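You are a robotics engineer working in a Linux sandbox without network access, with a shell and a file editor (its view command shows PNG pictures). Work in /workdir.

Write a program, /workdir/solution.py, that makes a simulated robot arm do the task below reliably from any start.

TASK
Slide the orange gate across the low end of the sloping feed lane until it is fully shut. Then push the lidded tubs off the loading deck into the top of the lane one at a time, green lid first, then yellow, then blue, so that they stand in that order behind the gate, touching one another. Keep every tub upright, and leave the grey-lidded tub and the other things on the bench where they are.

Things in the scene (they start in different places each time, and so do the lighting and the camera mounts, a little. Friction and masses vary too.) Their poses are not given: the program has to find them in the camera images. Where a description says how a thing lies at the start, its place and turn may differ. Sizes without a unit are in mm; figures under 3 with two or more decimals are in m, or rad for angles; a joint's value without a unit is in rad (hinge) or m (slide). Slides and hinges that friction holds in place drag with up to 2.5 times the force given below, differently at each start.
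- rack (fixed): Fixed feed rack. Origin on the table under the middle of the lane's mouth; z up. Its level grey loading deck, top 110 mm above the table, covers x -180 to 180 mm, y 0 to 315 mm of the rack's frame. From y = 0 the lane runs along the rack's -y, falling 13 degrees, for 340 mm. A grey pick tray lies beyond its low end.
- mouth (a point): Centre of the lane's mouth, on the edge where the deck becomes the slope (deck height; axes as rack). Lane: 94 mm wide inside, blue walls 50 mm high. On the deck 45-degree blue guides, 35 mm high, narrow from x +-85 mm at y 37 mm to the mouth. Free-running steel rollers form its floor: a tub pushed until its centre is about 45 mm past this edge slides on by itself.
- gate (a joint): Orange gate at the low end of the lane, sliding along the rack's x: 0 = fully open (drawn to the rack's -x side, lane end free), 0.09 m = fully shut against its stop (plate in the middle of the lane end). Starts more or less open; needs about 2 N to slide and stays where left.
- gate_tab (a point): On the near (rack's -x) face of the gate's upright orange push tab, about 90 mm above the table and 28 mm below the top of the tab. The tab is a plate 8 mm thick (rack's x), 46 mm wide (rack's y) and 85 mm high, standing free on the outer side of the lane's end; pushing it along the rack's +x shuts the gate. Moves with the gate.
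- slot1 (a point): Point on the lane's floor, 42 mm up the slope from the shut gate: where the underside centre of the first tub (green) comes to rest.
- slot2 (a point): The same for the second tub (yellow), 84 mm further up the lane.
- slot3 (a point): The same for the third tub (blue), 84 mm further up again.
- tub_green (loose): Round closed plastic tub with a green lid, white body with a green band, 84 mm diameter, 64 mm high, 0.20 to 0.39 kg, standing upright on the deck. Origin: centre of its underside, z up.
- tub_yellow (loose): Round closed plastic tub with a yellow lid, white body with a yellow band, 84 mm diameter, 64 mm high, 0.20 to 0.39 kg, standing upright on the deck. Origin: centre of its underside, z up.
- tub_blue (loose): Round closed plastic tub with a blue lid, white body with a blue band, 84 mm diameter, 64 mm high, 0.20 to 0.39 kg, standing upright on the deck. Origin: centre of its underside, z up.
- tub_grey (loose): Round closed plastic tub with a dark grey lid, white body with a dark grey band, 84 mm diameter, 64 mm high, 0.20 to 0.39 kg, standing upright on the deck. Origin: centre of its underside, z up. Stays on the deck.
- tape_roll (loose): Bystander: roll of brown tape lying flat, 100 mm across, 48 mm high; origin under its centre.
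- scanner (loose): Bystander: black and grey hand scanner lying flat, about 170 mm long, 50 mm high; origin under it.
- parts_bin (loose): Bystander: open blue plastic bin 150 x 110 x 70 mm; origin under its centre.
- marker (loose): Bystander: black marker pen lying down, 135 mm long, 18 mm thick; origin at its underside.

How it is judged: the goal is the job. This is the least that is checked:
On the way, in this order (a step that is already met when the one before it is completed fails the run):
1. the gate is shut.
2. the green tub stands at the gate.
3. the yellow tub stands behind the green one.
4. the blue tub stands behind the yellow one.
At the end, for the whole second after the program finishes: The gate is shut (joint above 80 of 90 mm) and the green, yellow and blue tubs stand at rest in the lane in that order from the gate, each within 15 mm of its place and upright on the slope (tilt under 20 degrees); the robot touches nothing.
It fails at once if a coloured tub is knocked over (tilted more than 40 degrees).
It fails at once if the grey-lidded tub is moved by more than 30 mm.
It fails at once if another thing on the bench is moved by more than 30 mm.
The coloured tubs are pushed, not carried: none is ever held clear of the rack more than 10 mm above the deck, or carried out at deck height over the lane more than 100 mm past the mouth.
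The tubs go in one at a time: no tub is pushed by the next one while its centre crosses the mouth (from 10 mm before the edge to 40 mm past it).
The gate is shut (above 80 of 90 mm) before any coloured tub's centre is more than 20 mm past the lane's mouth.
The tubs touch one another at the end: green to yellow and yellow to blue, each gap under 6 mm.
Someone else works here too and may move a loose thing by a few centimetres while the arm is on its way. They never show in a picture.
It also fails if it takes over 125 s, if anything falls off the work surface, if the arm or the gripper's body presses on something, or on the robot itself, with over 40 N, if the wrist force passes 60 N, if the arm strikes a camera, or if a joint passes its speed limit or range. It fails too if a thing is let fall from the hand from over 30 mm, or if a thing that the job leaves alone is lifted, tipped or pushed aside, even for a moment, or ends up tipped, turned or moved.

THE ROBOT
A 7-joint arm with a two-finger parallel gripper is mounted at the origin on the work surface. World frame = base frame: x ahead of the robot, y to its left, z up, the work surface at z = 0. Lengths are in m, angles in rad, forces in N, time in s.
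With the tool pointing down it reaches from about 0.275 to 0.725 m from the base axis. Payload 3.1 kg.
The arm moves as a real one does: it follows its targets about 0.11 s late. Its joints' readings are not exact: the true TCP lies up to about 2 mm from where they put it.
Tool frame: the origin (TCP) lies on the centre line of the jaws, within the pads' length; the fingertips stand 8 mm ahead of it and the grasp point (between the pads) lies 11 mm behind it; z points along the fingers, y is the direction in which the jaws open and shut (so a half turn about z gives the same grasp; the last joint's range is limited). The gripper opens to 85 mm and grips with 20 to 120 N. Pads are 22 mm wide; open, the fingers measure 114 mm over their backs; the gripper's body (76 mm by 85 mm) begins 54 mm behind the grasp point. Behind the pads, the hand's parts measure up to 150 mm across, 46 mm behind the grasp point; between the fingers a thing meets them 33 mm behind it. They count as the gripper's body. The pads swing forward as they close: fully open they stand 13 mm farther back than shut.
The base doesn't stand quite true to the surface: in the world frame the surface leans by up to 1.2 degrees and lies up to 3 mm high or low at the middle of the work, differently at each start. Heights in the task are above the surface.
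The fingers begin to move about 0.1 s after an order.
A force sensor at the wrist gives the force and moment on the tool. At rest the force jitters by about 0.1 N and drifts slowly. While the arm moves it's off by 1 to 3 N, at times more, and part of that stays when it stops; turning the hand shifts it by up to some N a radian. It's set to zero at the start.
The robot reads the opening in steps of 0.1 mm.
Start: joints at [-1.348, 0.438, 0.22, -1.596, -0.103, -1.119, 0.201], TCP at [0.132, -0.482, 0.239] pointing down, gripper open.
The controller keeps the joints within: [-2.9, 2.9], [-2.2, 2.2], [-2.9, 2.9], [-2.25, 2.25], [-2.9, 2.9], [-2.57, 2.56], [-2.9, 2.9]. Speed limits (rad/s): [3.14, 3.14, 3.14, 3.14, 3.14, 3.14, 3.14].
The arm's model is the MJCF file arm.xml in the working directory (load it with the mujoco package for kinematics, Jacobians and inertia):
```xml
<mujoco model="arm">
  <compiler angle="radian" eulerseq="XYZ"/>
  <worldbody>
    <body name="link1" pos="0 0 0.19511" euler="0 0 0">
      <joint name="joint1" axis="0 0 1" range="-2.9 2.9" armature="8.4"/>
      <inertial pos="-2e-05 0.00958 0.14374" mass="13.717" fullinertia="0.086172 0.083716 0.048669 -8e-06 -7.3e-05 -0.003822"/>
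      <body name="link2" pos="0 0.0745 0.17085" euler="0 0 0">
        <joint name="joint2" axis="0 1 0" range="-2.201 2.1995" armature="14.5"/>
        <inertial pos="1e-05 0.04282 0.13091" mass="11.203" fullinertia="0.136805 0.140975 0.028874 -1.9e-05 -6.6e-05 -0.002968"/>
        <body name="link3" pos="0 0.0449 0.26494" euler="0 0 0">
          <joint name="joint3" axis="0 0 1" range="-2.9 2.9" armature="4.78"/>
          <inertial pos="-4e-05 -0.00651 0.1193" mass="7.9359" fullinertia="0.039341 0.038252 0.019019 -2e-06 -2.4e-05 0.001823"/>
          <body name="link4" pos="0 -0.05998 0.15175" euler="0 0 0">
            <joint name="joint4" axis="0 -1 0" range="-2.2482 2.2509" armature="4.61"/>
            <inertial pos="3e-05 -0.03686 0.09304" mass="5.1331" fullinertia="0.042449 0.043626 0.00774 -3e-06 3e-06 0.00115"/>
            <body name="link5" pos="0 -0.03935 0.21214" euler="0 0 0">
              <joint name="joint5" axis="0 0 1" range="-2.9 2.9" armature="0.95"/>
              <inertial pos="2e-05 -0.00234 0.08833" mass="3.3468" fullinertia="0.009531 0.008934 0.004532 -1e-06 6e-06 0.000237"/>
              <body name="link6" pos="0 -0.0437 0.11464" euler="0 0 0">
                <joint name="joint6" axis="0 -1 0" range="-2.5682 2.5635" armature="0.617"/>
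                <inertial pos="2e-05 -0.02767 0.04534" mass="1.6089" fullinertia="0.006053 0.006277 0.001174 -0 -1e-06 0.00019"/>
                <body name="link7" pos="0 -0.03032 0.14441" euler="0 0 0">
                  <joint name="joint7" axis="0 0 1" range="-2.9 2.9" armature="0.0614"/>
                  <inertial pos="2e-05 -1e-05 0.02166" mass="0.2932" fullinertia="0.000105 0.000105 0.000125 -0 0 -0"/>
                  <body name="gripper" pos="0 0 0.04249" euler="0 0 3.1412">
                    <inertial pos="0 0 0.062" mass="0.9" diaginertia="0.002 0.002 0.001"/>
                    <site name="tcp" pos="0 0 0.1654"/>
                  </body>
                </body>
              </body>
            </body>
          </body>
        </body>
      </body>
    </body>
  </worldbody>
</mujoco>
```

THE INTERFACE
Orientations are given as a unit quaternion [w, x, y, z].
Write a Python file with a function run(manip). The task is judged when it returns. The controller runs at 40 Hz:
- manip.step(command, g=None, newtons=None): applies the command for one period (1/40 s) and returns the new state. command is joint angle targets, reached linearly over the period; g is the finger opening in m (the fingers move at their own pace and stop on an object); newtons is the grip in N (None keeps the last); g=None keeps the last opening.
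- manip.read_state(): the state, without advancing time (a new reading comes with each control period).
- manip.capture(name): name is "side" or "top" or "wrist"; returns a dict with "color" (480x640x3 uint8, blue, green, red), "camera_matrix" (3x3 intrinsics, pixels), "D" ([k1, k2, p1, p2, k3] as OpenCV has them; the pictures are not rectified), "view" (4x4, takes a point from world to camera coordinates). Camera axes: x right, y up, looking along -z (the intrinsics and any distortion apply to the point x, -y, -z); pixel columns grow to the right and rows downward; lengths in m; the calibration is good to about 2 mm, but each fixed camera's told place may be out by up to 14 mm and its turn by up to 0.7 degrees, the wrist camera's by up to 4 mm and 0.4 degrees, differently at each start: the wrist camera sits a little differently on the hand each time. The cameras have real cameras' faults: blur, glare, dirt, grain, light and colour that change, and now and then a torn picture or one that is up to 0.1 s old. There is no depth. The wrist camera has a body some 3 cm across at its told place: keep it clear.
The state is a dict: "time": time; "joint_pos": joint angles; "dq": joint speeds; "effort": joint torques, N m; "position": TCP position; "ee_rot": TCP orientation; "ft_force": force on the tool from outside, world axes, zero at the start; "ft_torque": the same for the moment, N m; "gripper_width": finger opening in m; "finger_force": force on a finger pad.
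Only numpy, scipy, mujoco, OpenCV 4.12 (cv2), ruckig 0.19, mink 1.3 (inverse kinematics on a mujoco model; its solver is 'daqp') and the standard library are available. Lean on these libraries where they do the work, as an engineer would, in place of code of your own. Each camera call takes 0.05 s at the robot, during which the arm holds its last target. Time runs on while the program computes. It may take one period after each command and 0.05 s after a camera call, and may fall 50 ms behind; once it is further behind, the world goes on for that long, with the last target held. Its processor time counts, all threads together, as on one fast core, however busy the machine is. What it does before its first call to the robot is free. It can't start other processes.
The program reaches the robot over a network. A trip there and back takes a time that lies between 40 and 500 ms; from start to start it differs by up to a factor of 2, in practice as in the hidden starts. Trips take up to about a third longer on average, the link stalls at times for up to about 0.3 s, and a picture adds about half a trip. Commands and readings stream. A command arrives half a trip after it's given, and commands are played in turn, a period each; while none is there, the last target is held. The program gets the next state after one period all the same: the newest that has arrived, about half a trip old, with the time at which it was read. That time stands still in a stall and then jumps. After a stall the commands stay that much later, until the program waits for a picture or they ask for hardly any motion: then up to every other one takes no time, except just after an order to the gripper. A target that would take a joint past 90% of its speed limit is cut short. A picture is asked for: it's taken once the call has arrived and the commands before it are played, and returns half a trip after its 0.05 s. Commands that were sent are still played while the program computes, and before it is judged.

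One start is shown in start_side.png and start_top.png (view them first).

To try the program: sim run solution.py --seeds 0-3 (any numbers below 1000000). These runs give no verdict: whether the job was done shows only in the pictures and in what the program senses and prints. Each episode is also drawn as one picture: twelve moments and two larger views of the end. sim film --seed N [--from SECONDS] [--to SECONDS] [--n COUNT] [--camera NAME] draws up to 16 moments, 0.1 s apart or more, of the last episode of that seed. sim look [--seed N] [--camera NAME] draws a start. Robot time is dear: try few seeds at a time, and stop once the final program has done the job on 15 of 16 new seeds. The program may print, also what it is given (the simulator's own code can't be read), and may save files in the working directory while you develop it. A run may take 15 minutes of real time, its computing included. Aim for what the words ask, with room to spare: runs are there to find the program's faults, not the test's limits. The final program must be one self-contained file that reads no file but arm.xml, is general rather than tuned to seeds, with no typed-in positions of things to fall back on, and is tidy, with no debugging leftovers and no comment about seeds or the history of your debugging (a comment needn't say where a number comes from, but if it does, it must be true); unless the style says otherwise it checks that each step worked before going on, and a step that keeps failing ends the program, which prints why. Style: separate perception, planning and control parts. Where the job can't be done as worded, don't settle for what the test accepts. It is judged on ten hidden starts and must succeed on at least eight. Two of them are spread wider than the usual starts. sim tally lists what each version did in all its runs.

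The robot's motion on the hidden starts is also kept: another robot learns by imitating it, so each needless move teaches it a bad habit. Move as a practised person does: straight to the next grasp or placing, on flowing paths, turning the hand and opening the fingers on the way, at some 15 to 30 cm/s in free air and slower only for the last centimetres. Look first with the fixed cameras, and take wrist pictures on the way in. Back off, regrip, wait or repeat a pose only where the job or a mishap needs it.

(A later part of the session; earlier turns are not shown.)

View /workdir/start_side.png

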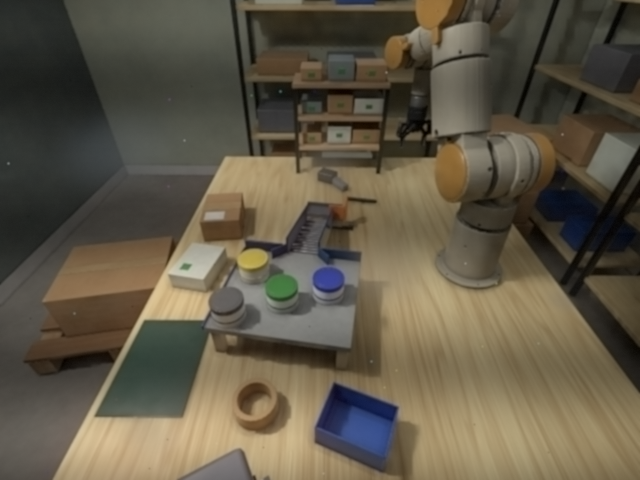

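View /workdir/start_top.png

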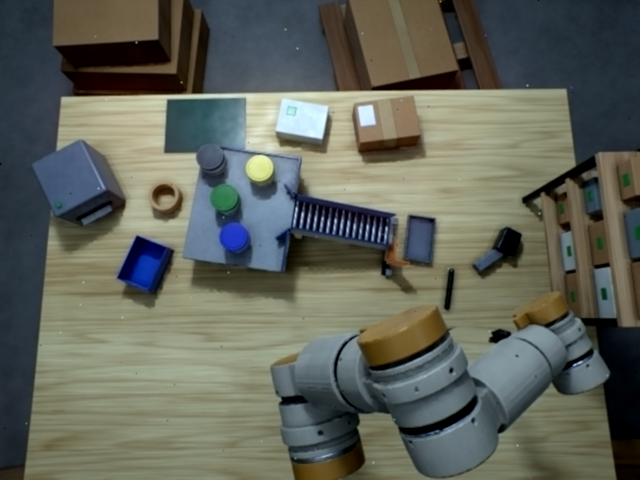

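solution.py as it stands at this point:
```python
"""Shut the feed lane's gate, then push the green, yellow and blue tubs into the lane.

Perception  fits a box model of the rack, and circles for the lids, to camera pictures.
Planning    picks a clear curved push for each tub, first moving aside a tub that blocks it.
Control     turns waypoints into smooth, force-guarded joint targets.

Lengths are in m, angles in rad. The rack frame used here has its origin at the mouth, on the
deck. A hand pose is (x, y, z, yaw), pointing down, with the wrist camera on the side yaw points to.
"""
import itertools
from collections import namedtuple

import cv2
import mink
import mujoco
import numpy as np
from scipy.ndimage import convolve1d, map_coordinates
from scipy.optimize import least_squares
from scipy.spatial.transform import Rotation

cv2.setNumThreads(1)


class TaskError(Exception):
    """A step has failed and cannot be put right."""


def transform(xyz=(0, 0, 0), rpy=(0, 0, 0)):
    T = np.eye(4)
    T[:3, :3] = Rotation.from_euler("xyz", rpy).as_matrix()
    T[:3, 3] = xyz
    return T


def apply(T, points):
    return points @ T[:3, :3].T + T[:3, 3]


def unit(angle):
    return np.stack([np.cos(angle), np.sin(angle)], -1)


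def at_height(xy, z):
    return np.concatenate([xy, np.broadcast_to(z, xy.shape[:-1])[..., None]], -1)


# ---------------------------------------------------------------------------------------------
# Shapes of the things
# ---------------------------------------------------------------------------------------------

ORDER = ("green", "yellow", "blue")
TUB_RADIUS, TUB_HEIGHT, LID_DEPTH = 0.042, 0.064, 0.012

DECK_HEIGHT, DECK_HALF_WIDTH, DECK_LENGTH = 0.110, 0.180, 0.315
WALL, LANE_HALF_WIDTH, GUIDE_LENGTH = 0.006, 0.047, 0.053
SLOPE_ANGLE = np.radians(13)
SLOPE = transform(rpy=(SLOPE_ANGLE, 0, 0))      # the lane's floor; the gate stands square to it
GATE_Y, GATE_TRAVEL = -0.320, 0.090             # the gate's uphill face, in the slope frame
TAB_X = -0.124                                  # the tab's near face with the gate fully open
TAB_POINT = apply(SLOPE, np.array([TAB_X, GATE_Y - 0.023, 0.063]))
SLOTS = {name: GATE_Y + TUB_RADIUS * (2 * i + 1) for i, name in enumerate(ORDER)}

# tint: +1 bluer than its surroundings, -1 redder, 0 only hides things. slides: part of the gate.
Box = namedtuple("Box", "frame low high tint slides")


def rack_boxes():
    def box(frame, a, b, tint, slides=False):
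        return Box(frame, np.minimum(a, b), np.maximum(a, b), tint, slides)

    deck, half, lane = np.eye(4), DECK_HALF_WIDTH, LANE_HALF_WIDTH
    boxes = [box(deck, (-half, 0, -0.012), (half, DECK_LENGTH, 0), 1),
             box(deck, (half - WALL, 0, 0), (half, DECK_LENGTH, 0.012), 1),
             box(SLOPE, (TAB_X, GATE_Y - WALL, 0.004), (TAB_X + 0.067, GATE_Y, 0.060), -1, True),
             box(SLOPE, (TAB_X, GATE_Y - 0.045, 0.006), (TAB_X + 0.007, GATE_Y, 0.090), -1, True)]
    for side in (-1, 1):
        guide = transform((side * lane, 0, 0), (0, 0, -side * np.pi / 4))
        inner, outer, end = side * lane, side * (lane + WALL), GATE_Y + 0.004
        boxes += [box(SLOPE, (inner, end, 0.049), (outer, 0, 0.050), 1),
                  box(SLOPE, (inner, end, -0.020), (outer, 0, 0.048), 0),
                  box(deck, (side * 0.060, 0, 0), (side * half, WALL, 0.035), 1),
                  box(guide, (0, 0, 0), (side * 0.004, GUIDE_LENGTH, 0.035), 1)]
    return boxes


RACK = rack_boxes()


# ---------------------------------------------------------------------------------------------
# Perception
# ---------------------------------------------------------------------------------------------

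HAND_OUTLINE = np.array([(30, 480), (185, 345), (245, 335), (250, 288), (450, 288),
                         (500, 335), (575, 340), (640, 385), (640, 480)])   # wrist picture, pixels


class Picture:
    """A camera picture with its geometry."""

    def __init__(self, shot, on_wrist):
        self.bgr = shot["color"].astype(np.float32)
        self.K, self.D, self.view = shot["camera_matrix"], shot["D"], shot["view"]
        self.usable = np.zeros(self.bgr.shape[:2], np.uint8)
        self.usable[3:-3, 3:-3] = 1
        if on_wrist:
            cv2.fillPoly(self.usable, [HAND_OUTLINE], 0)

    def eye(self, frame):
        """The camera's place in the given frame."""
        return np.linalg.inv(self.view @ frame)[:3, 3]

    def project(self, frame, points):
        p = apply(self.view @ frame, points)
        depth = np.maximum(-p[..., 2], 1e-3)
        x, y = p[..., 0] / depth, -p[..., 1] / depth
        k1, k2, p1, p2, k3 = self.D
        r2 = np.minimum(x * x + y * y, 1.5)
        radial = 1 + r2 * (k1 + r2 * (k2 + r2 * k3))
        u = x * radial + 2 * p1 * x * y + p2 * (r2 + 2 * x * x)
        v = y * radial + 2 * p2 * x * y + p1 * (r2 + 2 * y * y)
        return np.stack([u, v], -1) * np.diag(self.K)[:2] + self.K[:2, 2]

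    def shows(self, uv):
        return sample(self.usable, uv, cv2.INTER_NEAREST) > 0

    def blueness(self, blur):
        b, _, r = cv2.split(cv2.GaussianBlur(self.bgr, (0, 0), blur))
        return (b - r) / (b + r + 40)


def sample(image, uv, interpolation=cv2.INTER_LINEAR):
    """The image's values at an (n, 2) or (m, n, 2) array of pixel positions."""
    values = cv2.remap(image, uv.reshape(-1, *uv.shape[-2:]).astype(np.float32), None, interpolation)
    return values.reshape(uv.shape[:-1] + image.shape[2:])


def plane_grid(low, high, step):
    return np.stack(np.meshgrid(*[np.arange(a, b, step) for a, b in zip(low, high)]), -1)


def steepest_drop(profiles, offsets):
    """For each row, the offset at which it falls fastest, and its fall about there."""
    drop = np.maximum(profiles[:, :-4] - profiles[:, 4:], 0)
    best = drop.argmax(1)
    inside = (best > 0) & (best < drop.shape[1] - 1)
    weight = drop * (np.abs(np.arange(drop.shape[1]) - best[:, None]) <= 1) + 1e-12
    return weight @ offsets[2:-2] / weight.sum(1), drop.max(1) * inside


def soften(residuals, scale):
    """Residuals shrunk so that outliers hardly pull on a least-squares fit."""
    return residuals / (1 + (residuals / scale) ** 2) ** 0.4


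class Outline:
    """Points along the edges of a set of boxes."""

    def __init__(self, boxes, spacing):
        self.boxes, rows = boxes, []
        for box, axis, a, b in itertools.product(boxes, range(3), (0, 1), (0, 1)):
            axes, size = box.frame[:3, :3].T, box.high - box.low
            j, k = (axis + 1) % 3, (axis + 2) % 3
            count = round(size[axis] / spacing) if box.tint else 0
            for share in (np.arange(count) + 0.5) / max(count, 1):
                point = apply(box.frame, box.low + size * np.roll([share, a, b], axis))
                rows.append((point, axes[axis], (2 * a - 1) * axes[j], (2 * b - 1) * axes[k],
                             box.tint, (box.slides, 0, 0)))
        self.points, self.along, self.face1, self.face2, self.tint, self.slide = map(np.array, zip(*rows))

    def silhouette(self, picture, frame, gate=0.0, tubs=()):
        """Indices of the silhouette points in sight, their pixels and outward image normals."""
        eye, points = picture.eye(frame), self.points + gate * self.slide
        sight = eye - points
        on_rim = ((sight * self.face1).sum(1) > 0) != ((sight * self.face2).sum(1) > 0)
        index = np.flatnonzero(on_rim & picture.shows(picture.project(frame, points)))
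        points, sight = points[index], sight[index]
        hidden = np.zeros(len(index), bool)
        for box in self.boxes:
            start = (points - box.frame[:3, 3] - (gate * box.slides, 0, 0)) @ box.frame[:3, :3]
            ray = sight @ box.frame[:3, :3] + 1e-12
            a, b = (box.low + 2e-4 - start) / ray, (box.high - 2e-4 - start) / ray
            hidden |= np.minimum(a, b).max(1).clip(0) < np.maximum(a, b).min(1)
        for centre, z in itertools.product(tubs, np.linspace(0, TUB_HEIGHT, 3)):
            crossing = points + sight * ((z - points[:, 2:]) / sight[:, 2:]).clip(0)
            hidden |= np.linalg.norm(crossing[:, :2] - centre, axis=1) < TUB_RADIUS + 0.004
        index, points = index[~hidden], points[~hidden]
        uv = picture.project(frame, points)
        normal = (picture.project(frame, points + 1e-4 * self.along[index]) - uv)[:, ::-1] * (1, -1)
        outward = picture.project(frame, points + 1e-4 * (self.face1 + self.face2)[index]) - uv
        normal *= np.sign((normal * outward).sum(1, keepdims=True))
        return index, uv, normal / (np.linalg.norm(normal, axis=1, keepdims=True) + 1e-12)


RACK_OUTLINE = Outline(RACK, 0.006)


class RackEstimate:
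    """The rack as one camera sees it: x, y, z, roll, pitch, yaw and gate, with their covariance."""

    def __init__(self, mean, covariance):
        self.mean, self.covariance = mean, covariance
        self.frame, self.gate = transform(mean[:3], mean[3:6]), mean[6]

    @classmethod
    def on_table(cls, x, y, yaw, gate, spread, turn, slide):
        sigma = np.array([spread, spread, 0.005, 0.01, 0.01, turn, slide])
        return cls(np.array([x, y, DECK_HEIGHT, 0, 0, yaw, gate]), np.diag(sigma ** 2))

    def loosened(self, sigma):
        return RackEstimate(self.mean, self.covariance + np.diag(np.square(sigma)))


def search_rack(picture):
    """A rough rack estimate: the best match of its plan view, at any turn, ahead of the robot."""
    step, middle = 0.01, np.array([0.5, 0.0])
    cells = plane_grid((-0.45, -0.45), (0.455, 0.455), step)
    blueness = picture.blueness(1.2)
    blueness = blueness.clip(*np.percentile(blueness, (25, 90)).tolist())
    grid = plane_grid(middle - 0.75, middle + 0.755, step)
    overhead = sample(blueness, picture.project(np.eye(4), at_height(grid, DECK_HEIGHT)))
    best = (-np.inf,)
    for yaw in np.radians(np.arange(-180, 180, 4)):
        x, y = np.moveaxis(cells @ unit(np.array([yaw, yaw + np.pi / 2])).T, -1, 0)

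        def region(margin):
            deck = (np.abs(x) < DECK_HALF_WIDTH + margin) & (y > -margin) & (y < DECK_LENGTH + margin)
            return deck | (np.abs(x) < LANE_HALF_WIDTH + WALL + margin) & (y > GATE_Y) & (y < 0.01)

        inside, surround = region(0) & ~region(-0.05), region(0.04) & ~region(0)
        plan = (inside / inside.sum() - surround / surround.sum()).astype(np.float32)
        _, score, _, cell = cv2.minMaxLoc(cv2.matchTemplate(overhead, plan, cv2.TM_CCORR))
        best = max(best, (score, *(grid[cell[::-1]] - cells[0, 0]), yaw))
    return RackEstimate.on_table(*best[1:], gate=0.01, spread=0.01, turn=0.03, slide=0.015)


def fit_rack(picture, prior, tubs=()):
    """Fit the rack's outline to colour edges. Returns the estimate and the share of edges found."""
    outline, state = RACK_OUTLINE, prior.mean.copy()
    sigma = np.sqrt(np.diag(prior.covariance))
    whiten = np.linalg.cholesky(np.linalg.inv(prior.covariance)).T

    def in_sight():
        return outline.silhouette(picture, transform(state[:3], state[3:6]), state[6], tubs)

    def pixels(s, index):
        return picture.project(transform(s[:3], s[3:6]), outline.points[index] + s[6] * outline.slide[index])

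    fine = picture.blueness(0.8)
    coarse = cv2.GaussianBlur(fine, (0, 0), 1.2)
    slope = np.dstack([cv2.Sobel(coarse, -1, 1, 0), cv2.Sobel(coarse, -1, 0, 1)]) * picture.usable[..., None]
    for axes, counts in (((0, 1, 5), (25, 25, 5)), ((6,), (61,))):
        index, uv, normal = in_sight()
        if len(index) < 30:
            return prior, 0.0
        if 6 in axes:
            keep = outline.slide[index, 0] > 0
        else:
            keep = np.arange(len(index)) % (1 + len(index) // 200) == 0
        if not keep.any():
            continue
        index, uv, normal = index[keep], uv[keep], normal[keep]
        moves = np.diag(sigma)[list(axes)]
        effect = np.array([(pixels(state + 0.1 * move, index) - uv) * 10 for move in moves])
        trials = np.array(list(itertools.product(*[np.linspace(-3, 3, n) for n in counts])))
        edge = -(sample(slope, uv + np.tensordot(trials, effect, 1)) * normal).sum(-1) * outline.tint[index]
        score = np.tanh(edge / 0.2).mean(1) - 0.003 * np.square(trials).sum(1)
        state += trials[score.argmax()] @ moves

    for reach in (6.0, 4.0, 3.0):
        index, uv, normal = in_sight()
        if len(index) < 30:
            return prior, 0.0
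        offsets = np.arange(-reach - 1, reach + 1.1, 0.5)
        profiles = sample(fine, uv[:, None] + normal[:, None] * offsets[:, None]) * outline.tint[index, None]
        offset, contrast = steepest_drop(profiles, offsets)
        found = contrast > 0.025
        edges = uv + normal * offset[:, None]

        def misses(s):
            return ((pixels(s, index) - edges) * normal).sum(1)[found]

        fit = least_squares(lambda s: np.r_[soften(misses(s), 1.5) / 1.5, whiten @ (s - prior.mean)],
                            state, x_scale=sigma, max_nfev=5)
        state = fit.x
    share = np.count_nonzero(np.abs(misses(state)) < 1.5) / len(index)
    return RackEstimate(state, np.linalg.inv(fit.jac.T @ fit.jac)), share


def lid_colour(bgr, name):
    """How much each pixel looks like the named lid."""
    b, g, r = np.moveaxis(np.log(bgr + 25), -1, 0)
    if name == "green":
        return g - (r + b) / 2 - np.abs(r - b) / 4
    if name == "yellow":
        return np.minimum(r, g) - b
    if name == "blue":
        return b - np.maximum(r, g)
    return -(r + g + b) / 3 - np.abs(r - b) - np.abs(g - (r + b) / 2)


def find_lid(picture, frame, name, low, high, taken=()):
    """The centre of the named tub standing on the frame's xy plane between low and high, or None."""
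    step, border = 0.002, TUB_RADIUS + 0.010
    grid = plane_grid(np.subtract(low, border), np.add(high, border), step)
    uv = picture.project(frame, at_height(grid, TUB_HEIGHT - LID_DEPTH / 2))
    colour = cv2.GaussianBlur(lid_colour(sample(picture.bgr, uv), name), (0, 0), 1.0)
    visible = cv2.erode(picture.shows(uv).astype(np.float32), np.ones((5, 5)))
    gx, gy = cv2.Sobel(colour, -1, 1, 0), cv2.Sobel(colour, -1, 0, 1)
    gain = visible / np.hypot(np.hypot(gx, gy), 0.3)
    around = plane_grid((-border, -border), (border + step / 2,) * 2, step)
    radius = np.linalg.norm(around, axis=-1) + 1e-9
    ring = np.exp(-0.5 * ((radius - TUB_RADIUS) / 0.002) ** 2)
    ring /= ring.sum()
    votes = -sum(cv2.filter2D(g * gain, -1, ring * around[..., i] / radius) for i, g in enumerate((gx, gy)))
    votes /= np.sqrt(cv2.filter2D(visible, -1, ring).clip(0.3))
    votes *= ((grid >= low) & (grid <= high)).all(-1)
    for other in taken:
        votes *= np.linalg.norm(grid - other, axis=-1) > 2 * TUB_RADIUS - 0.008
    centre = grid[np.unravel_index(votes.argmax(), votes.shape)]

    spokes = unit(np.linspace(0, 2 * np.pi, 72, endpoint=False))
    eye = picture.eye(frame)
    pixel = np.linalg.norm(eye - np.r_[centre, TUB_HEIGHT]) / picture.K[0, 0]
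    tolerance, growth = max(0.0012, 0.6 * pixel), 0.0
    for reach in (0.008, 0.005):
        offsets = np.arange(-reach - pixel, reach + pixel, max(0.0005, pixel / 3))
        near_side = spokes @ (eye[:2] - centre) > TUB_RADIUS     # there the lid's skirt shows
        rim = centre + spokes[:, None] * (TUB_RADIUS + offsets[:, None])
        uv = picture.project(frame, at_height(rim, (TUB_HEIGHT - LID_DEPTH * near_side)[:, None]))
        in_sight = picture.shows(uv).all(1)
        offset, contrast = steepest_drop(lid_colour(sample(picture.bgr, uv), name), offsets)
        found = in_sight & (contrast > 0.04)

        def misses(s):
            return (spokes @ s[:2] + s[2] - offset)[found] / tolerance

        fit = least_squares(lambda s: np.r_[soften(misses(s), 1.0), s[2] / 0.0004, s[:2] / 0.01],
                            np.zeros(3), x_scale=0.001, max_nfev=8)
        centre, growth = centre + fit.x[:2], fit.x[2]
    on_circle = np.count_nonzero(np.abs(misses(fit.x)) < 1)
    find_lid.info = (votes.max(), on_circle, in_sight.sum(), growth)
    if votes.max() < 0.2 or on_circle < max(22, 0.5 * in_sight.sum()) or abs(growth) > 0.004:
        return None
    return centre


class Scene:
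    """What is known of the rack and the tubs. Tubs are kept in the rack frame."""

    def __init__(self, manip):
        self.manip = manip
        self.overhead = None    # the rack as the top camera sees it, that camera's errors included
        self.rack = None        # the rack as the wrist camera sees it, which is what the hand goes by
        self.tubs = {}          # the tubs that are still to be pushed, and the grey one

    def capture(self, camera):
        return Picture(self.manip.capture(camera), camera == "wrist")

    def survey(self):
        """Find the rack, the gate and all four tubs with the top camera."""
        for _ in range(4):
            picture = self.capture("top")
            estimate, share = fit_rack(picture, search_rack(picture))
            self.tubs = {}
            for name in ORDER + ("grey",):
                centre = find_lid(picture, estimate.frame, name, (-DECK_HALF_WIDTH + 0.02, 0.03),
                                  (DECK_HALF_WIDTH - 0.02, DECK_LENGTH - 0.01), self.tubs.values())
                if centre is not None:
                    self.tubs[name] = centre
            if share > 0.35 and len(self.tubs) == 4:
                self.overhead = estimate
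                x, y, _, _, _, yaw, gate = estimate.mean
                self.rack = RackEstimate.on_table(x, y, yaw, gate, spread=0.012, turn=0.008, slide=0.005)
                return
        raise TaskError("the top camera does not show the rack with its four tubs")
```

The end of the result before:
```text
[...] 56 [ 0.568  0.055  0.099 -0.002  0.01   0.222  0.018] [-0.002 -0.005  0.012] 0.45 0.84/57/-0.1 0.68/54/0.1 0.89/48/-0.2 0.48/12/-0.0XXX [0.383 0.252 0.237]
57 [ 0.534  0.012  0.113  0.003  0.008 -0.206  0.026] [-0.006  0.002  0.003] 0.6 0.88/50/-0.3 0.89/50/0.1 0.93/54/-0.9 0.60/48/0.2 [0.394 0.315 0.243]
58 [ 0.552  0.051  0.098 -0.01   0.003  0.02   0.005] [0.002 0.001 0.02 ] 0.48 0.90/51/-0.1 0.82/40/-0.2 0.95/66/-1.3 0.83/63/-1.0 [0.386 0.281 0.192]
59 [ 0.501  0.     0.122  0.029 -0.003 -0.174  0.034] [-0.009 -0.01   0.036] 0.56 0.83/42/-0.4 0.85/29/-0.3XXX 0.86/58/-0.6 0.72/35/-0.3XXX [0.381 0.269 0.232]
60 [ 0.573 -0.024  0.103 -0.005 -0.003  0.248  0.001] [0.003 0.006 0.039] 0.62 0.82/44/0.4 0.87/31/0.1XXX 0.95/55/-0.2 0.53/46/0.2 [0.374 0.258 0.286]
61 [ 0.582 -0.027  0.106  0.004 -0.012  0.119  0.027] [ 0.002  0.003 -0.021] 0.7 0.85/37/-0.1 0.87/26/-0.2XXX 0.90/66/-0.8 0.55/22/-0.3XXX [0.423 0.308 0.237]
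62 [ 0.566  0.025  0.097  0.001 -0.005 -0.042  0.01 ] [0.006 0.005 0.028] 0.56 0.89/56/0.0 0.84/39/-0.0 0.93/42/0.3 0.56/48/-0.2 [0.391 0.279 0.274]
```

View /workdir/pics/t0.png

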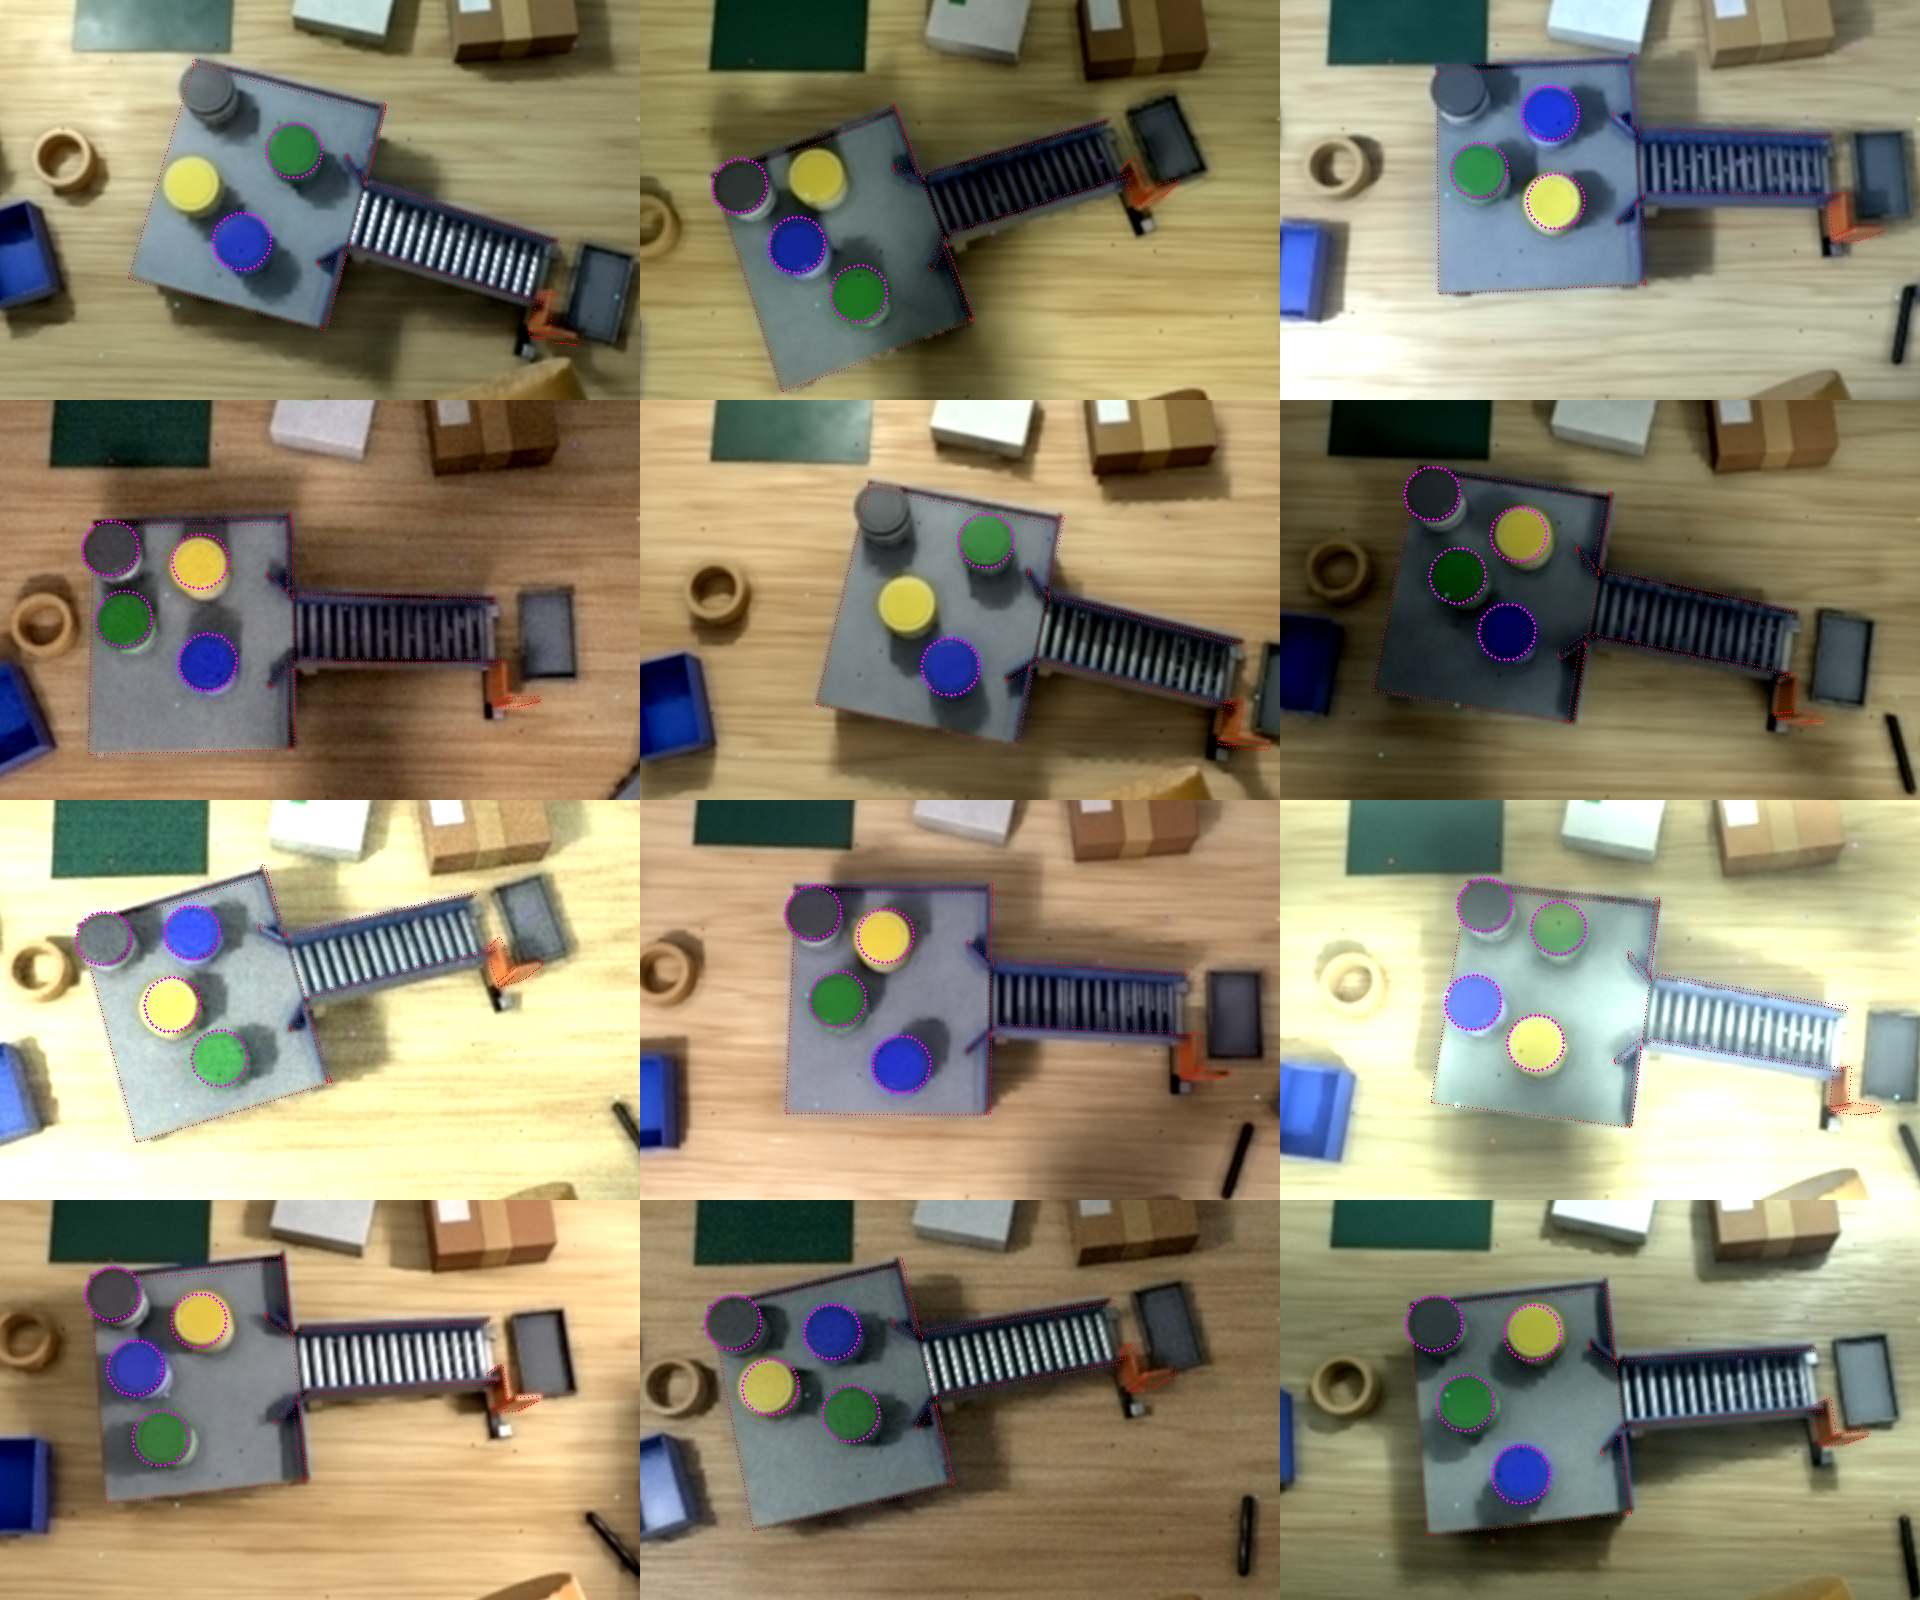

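```bash
cd /workdir; python - <<'E'
s=open('solution.py').read()
a=s.index('def steepest_drop');b=s.index('def soften')
s=s[:a]+'''def drops(profiles):
    """How far each profile falls about each of its samples, the outer two at either end left out."""
    return profiles[:, :-4] - profiles[:, 4:]


def strongest(strength, offsets):
    """For each row of drops, the offset of its peak and its height (zero if it has no peak)."""
    best = strength.argmax(1)
    inside = (best > 0) & (best < strength.shape[1] - 1)
    weight = (strength - 0.8 * strength.max(1, keepdims=True)).clip(0) + 1e-12
    weight *= np.abs(np.arange(strength.shape[1]) - best[:, None]) <= 2
    return weight @ offsets[2:-2] / weight.sum(1), strength.max(1) * inside


'''+s[b:]
s=s.replace("steepest_drop(profiles, offsets)","strongest(drops(profiles), offsets)")
a=s.index('def lid_colour');b=s.index('class Scene')
s=s[:a]+'''LID_HUES = {"green": (-0.5, 1, -0.5), "yellow": (-1, 0.5, 0.5), "blue": (1, -0.5, -0.5)}   # b, g, r


def rim_votes(bgr, visible, name, step):
    """For each cell of an overhead view, how much of the named lid's rim lies around it (0 to 1)."""
    around = plane_grid((-0.048, -0.048), (0.049, 0.049), step) @ (1, 1j)
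    ring = np.exp(-0.5 * ((np.abs(around) - TUB_RADIUS) / 0.002) ** 2)
    ring /= ring.sum()
    inward = -np.exp(1j * np.angle(around))
    smooth = cv2.log(cv2.GaussianBlur(bgr, (0, 0), 1.0) + 25)
    slope = cv2.Sobel(smooth, -1, 1, 0) + 1j * cv2.Sobel(smooth, -1, 0, 1)
    if name in LID_HUES:
        edge, kernel = slope @ np.float32(LID_HUES[name]), ring * inward
        edge /= np.hypot(np.abs(edge), 0.3)
    else:   # grey may be lighter or darker than what is behind it: squaring drops an edge's sign
        edge, kernel = (slope * slope).sum(-1), ring * inward ** 2
        edge /= np.abs(edge) + 0.1
    votes = sum(cv2.filter2D(part(edge) * visible, -1, part(kernel)) for part in (np.real, np.imag))
    return votes / np.sqrt(cv2.filter2D(visible, -1, ring).clip(0.3))


def find_lid(picture, frame, name, low, high, taken=()):
    """The centre of the named tub standing on the frame's xy plane between low and high, or None."""
    step, border = 0.002, TUB_RADIUS + 0.008
    grid = plane_grid(np.subtract(low, border), np.add(high, border), step)
    uv = picture.project(frame, at_height(grid, TUB_HEIGHT - LID_DEPTH / 3))
    visible = cv2.erode(picture.shows(uv).astype(np.float32), np.ones((5, 5)))
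    votes = rim_votes(sample(picture.bgr, uv), visible, name, step)
    votes *= ((grid >= low) & (grid <= high)).all(-1)
    for other in taken:
        votes *= np.linalg.norm(grid - other, axis=-1) > 2 * TUB_RADIUS - 0.008
    centre = grid[np.unravel_index(votes.argmax(), votes.shape)]

    spokes = unit(np.linspace(0, 2 * np.pi, 72, endpoint=False))
    eye = picture.eye(frame)
    pixel = np.linalg.norm(eye - np.r_[centre, TUB_HEIGHT]) / picture.K[0, 0]
    tolerance = max(0.0015, 0.8 * pixel)
    for reach in (0.007, 0.004):
        offsets = np.arange(-reach - pixel, reach + pixel, max(0.0005, pixel / 3))
        near_side = spokes @ (eye[:2] - centre) > TUB_RADIUS     # there the lid's skirt shows
        rim = centre + spokes[:, None] * (TUB_RADIUS + offsets[:, None])
        uv = picture.project(frame, at_height(rim, (TUB_HEIGHT - LID_DEPTH * near_side)[:, None]))
        in_sight, colours = picture.shows(uv).all(1), sample(picture.bgr, uv)
        change = drops(colours) / (colours.mean((1, 2), keepdims=True) + 25)
        strength = change @ LID_HUES[name] if name in LID_HUES else np.linalg.norm(change, axis=-1)
        offset, contrast = strongest(strength, offsets)
        found = in_sight & (contrast > 0.03)

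        def misses(s):
            return (spokes @ s[:2] + s[2] - offset)[found] / tolerance

        fit = least_squares(lambda s: np.r_[soften(misses(s), 1.0), s[2] / 0.0004, s[:2] / 0.01],
                            np.zeros(3), x_scale=0.001, max_nfev=5)
        centre = centre + fit.x[:2]
    on_circle = np.count_nonzero(np.abs(misses(fit.x)) < 1)
    find_lid.info = (votes.max(), on_circle, in_sight.sum(), fit.x[2])
    if votes.max() < 0.25 or on_circle < max(22, 0.45 * in_sight.sum()):
        return None
    return centre


'''+s[b:]
open('solution.py','w').write(s)
E
OMP_NUM_THREADS=1 python -m cProfile -s tottime t1.py | cut -c1-200 | awk 'NR<=60{print $1,$(NF-9),$(NF-8),$(NF-7),$(NF-6),$(NF-5),$(NF-4),$(NF-3),$(NF-2),$(NF-1),$NF} NR>60&&NR<90{print}'
```

View /workdir/pics/t1.png

```text
3 -0.002 -0.001] 0.55 0.84/49/-1.0 0.86/47/-0.7 0.90/66/-0.9 0.62/56/-0.2 [0.474 0.372 0.262]
4 0.004 -0.013] 0.64 0.89/63/-0.7 0.83/65/-0.4 0.95/64/-0.7 0.73/61/-0.3 [0.443 0.277 0.237]
5 0.001 0.029] 0.6 0.84/57/-0.9 0.88/72/-0.7 0.94/69/-0.9 0.71/61/-0.5 [0.363 0.31 0.277]
6 -0.005 0.005] 0.48 0.89/62/-0.9 0.87/65/-0.6 0.96/69/-1.0 0.78/57/-0.3 [0.35 0.303 0.252]
7 -0.016] 0.49 0.81/53/-0.8 0.87/70/-0.8 0.92/68/-0.4 0.63/56/-0.1 [0.413 0.275 0.25 ]
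8 0.006 0.031] 0.65 0.93/58/-0.2 0.86/65/-0.5 0.96/69/0.9 0.70/61/-0.1 [0.403 0.338 0.275]
9 -0.001 0.004] 0.47 0.81/63/-0.7 0.76/35/-0.3 0.93/68/-0.9 0.60/53/-0.3 [0.408 0.306 0.275]
10 -0.005 0.044] 0.62 0.88/58/-1.0 0.87/65/-0.7 0.95/69/-0.8 0.73/53/-0.4 [0.371 0.317 0.297]
11 0.003 -0.002] 0.49 0.56/53/-0.6 0.74/72/-0.3 0.88/67/-0.7 0.63/65/-0.4 [0.353 0.308 0.284]
12 0.003 0.017] 0.54 0.81/67/-0.5 0.86/66/-0.4 0.91/71/-0.4 0.70/59/-0.2 [0.478 0.319 0.278]
13 -0.008 0.006] 0.58 0.80/54/-0.8 0.81/56/-0.6 0.93/59/-0.9 0.65/62/-0.3 [0.378 0.302 0.267]
14 0.003 0.018] 0.58 0.85/57/-0.8 0.87/58/-0.8 0.94/63/-0.9 0.64/53/-0.4 [0.401 0.298 0.256]
15 0.008 -0.003] 0.49 0.83/52/-0.7 0.84/70/-0.4 0.94/57/-0.9 0.63/52/-0.3 [0.386 0.29 0.234]
16 0.005 0.004] 0.56 0.87/63/-0.8 0.84/66/-0.6 0.96/64/-0.7 0.62/59/-0.2 [0.362 0.27 0.238]
17 -0.004 0.012] 0.6 0.85/51/-0.9 0.88/70/-0.6 0.95/64/-0.8 0.65/56/-0.2 [0.37 0.291 0.255]
18 0.007 0.019] 0.5 0.83/64/-0.4 0.76/52/0.1 0.93/68/-0.6 0.70/59/-0.1 [0.418 0.306 0.273]
19 0.003 -0.001] 0.49 0.87/51/-0.7 0.87/52/-0.6 0.91/60/-0.3 0.59/56/-0.3 [0.416 0.327 0.298]
20 0.007 0.024] 0.64 0.90/52/-0.8 0.86/68/-0.6 0.97/70/-0.4 0.71/57/-0.2 [0.423 0.347 0.258]
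21 -0.003 -0.035] 0.47 0.69/46/-0.4 0.80/54/-0.6 0.91/69/-0.3 0.58/55/-0.5 [0.398 0.294 0.285]
22 -0.003 -0.018] 0.59 0.78/48/-0.7 0.87/63/-0.4 0.91/66/-1.0 0.62/52/-0.4 [0.438 0.301 0.269]
23 0.001 0.011] 0.49 0.81/54/-0.6 0.87/52/-0.4 0.94/66/-1.0 0.63/55/-0.4 [0.385 0.301 0.245]
24 0.001 0.004] 0.54 0.86/45/-0.3 0.85/55/-0.1 0.96/56/-0.3 0.58/52/-0.5 [0.375 0.318 0.279]
25 -0.01 ] 0.51 0.80/48/-0.7 0.85/60/-0.8 0.94/69/-0.9 0.57/58/-0.4 [0.321 0.326 0.235]
26 0.002 -0.013] 0.63 0.90/61/-1.0 0.89/72/-0.6 0.96/69/-0.9 0.69/63/-0.3 [0.407 0.301 0.216]
27 0.011 0.004] 0.49 0.86/65/-0.1 0.84/65/-0.7 0.91/63/-0.4 0.58/52/-0.3 [0.365 0.292 0.292]
28 -0.05 ] 0.51 0.86/49/-0.1 0.81/45/0.1 0.95/59/-0.3 0.58/46/-0.2 [0.387 0.289 0.269]
29 -0.003 0.013] 0.47 0.84/51/-0.6 0.88/50/-0.4 0.90/58/-0.8 0.58/46/0.2 [0.439 0.298 0.277]
30 0.007 0.037] 0.61 0.87/63/-0.7 0.86/62/-0.8 0.96/65/-0.8 0.55/57/-0.4 [0.399 0.318 0.266]
31 0.026] 0.57 0.88/50/-0.8 0.82/61/-0.5 0.96/66/-0.8 0.47/42/-0.2 [0.423 0.324 0.24 ]
32 -0.003] 0.66 0.89/42/-0.8 0.90/63/-0.4 0.91/60/-1.0 0.68/50/-0.3 [0.448 0.334 0.27 ]
33 -0.002 -0.002] 0.6 0.89/53/-0.4 0.84/64/-0.1 0.95/68/-0.3 0.77/63/-0.1 [0.408 0.286 0.274]
34 0.014 0.014] 0.54 0.85/48/-0.5 0.81/66/-0.2 0.96/60/-0.7 0.63/56/-0.2 [0.367 0.333 0.254]
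35 -0.006] 0.55 0.87/65/-0.7 0.82/67/-0.3 0.97/67/-0.5 0.71/63/0.1 [0.404 0.326 0.32 ]
36 -0.002 -0.047] 0.54 0.66/50/-0.7 0.85/70/-0.6 0.90/64/-0.7 0.59/51/-0.1 [0.443 0.32 0.267]
37 0.001 0.001] 0.46 0.84/55/-0.8 0.82/46/0.2 0.94/65/-0.9 0.74/67/-0.3 [0.391 0.288 0.258]
38 0.03 ] 0.49 0.89/53/-0.5 0.82/61/-0.7 0.96/63/-0.8 0.58/48/-0.2 [0.381 0.324 0.275]
39 -0.002 0.023] 0.56 0.73/42/-0.4 0.87/45/-0.4 0.71/56/-0.6 0.58/55/-0.6 [0.436 0.294 0.254]
40 -0. 0.024] 0.57 0.83/48/-0.9 0.88/69/-0.6 0.96/62/-0.9 0.75/64/-0.4 [0.386 0.3 0.234]
41 -0.003 0.006] 0.51 0.78/46/-0.5 0.86/69/-0.5 0.94/64/-0.7 0.66/60/-0.2 [0.392 0.319 0.268]
42 -0.004 -0.009] 0.56 0.90/49/-0.7 0.89/67/-0.5 0.96/50/-0.7 0.66/61/-0.3 [0.477 0.338 0.264]
43 -0.002 -0.004] 0.57 0.88/61/-0.8 0.86/65/-0.4 0.94/68/-0.8 0.81/66/-0.1 [0.418 0.315 0.257]
44 -0.005 -0.016] 0.62 0.73/46/-0.7 0.81/50/-0.7 0.91/55/-1.0 0.61/53/-0.2 [0.43 0.323 0.243]
45 0.003 -0.001] 0.6 0.88/63/-0.7 0.86/70/-0.4 0.95/68/-0.6 0.74/59/-0.2 [0.401 0.285 0.235]
46 -0.002 0.012] 0.62 0.93/46/-0.7 0.91/59/-0.4 0.95/65/-0.2 0.66/52/-0.1 [0.398 0.319 0.256]
47 0.003 0.019] 0.63 0.88/62/-0.1 0.84/58/-0.5 0.93/60/-0.6 0.59/46/-0.7 [0.399 0.324 0.253]
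48 -0.003 0.006] 0.44 0.85/64/-0.8 0.81/58/-0.5 0.95/65/-0.7 0.63/52/-0.0 [0.394 0.313 0.241]
49 0.02 ] 0.53 0.78/54/-0.5 0.89/67/-0.4 0.94/65/-0.8 0.58/53/-0.0 [0.411 0.346 0.269]
50 -0.001 -0.009] 0.61 0.90/60/-0.3 0.82/65/0.0 0.96/67/-0.2 0.56/45/0.0 [0.407 0.286 0.267]
51 0.003 -0.013] 0.48 0.92/62/-0.3 0.77/69/0.2 0.96/64/-0.3 0.72/59/-0.0 [0.394 0.31 0.266]
52 0. -0.026] 0.57 0.89/62/-0.6 0.85/66/-0.4 0.92/72/-0.5 0.60/56/0.2 [0.422 0.308 0.257]
53 0.001 -0.031] 0.58 0.83/62/-0.5 0.80/72/-0.3 0.93/60/-0.7 0.57/51/-0.0 [0.408 0.34 0.321]
54 0.005 0.032] 0.58 0.85/64/-0.9 0.76/54/0.4 0.94/71/-0.7 0.77/65/-0.6 [0.471 0.339 0.238]
55 -0.004 0.042] 0.69 0.90/51/-0.8 0.90/66/-0.8 0.95/63/-0.7 0.73/60/-0.3 [0.39 0.332 0.268]
56 -0.005 0.012] 0.46 0.84/66/-0.8 0.68/60/-0.2 0.91/72/-0.3 0.61/56/-0.0 [0.413 0.324 0.312]
57 0.002 0.002] 0.6 0.88/58/-0.8 0.88/60/-0.6 0.94/63/-0.8 0.68/62/-0.4 [0.442 0.32 0.248]
58 0.02 ] 0.48 0.90/51/-0.8 0.83/57/-0.5 0.96/58/-0.7 0.80/65/-0.5 [0.386 0.256 0.229]
59 -0.01 0.035] 0.57 0.83/57/-0.4 0.87/65/-0.7 0.87/54/-0.6 0.57/52/0.2 [0.359 0.267 0.228]
60 0.005 0.038] 0.62 0.82/55/-0.5 0.84/68/0.1 0.96/61/-0.5 0.58/55/0.1 [0.351 0.302 0.265]
61 0.003 -0.021] 0.69 0.86/40/-0.1 0.84/58/-0.4 0.91/46/-0.7 0.51/53/-0.3 [0.368 0.295 0.256]
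62 0.004 0.027] 0.55 0.89/55/-0.7 0.85/70/-0.5 0.94/64/-0.5 0.65/53/-0.1 [0.393 0.303 0.263]
         3640474 function calls (3617075 primitive calls) in 67.925 seconds

   Ordered by: internal time

   ncalls  tottime  percall  cumtime  percall filename:lineno(function)
     5400   12.929    0.002   12.929    0.002 {matchTemplate}
    62559    3.813    0.000    3.813    0.000 {method 'reduce' of 'numpy.ufunc' objects}
      720    3.506    0.005    3.506    0.005 {filter2D}
    21600    3.496    0.000    3.496    0.000 solution.py:230(region)
       60    3.331    0.056   18.634    0.311 solution.py:241(fit_rack)
     9960    3.029    0.000    4.614    0.000 solution.py:112(project)
       60    2.947    0.049   23.945    0.399 solution.py:218(search_rack)
     2160    1.702    0.001    1.702    0.001 {remap}
        5    1.344    0.269    1.344    0.269 {imwrite}
       60    1.158    0.019    1.158    0.019 {imread}
      120    1.129    0.009    1.129    0.009 {split}
      420    1.128    0.003    1.128    0.003 {GaussianBlur}
      360    1.088    0.003    2.747    0.008 solution.py:175(silhouette)
      240    1.041    0.004   15.770    0.066 solution.py:315(find_lid)
    87952    0.968    0.000    0.968    0.000 {method 'astype' of 'numpy.ndarray' objects}
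    16440    0.936    0.000    1.011    0.000 shape_base.py:380(stack)
    11585    0.889    0.000    0.889    0.000 solution.py:35(apply)
    50752    0.837    0.000    1.307    0.000 t1.py:6(<lambda>)
     7500    0.835    0.000    3.959    0.001 solution.py:250(pixels)
      240    0.816    0.003    5.335    0.022 solution.py:297(rim_votes)
     7923    0.815    0.000    1.116    0.000 solution.py:28(transform)
      120    0.794    0.007    0.804    0.007 numeric.py:1002(tensordot)
    17040    0.723    0.000    0.945    0.000 _index_tricks_impl.py:344(__getitem__)
    16800    0.557    0.000    0.557    0.000 solution.py:155(soften)
```

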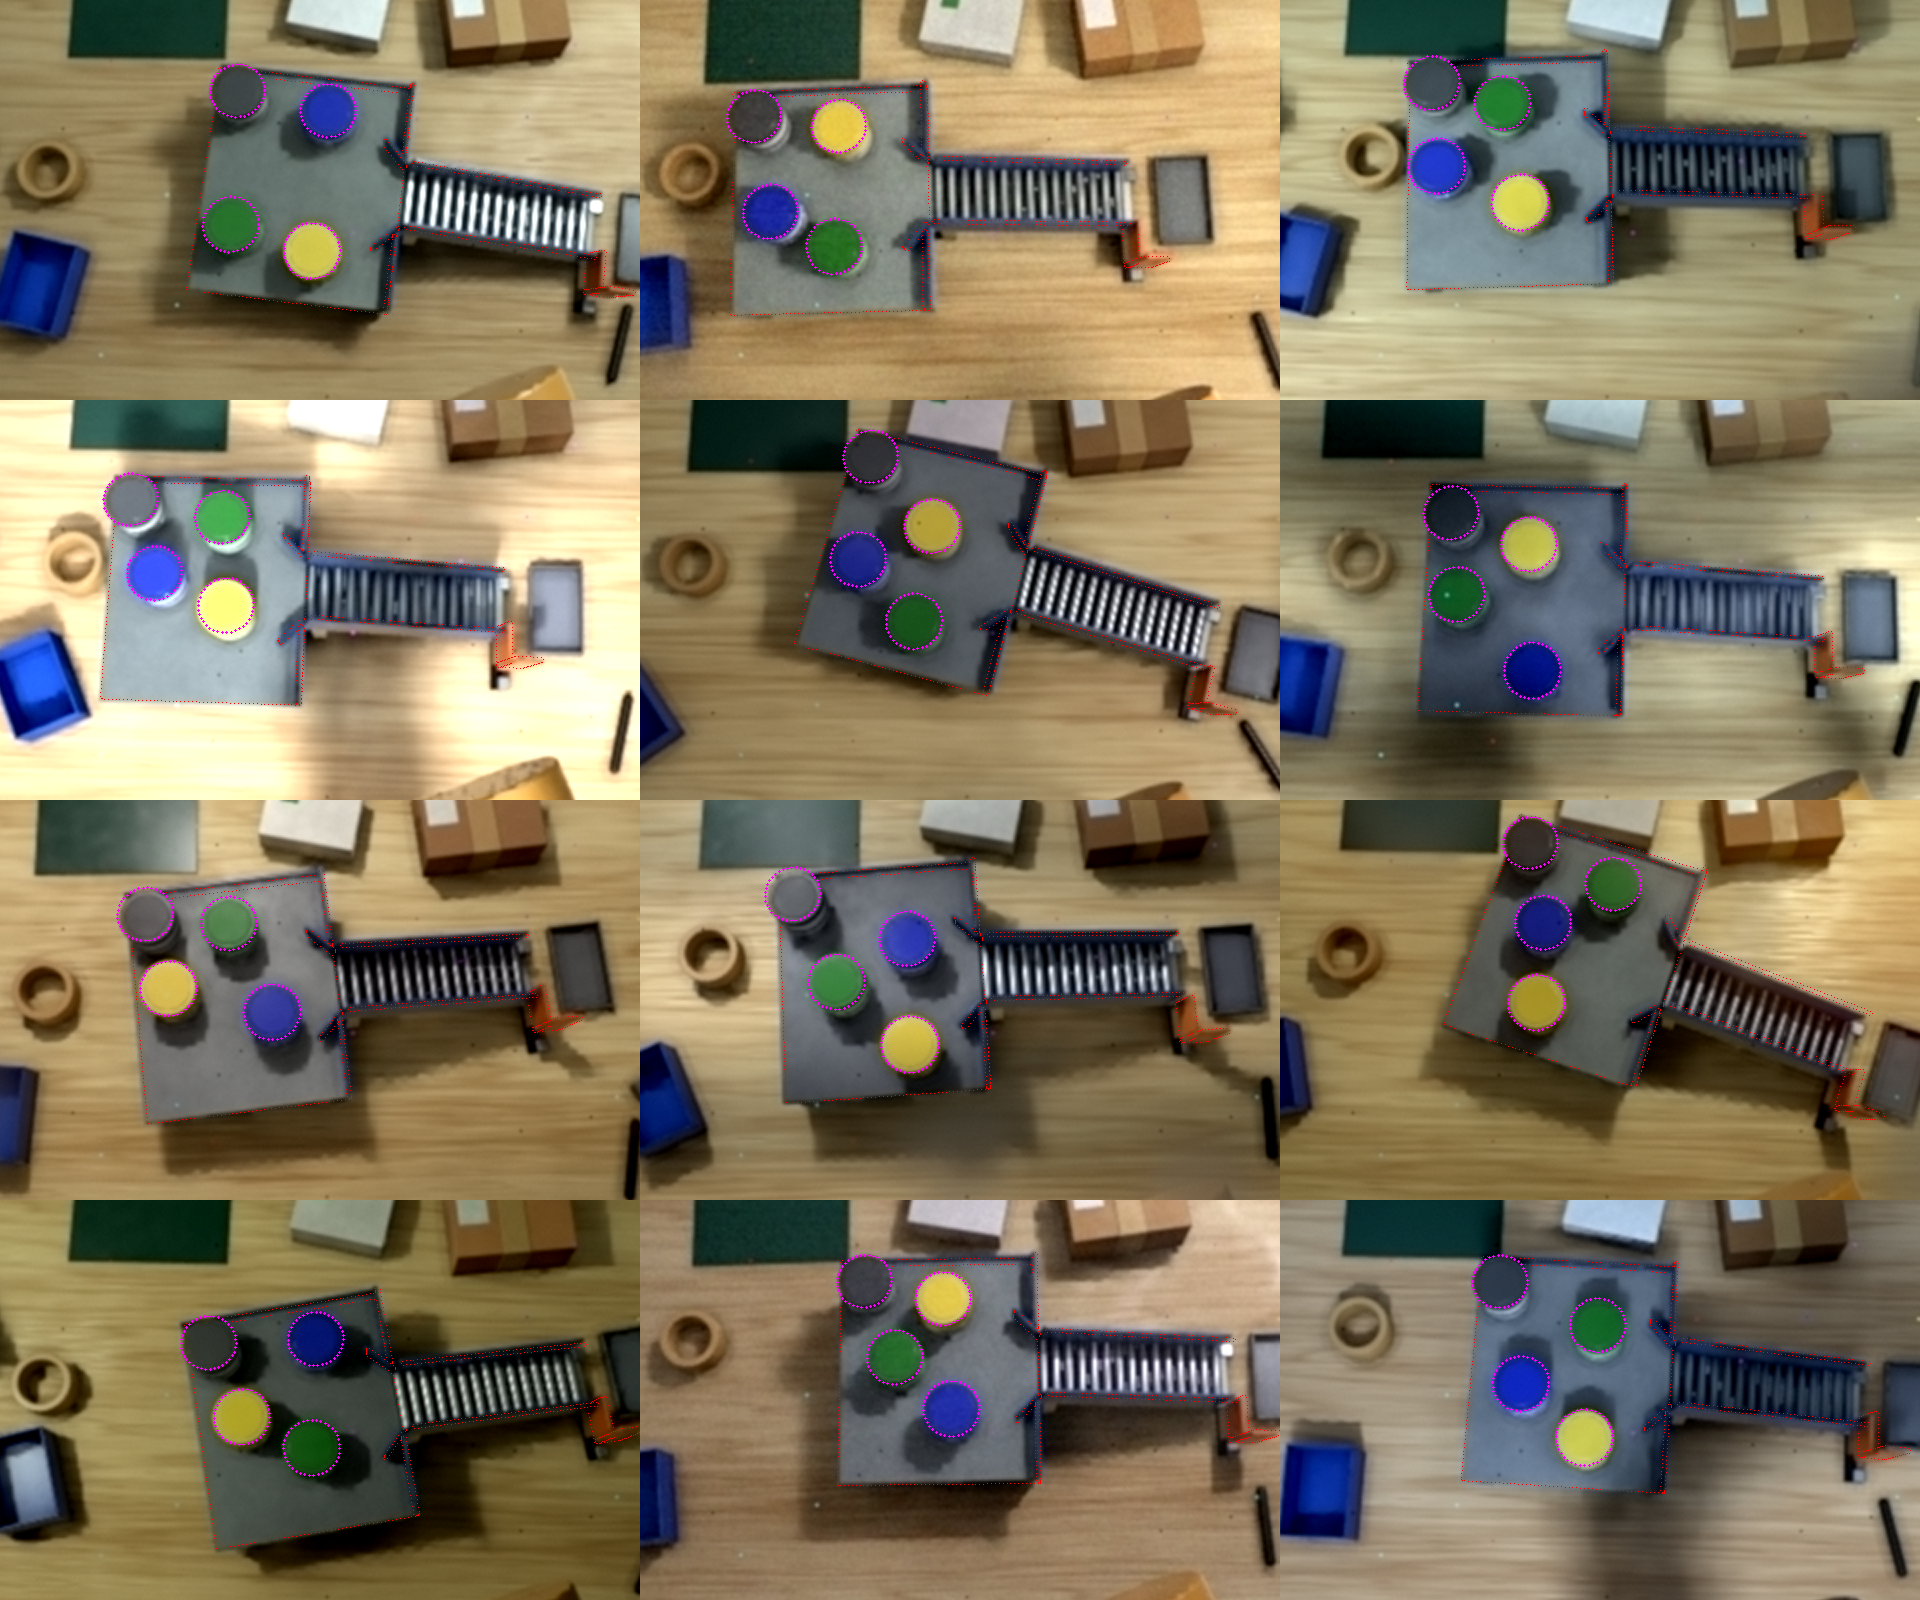

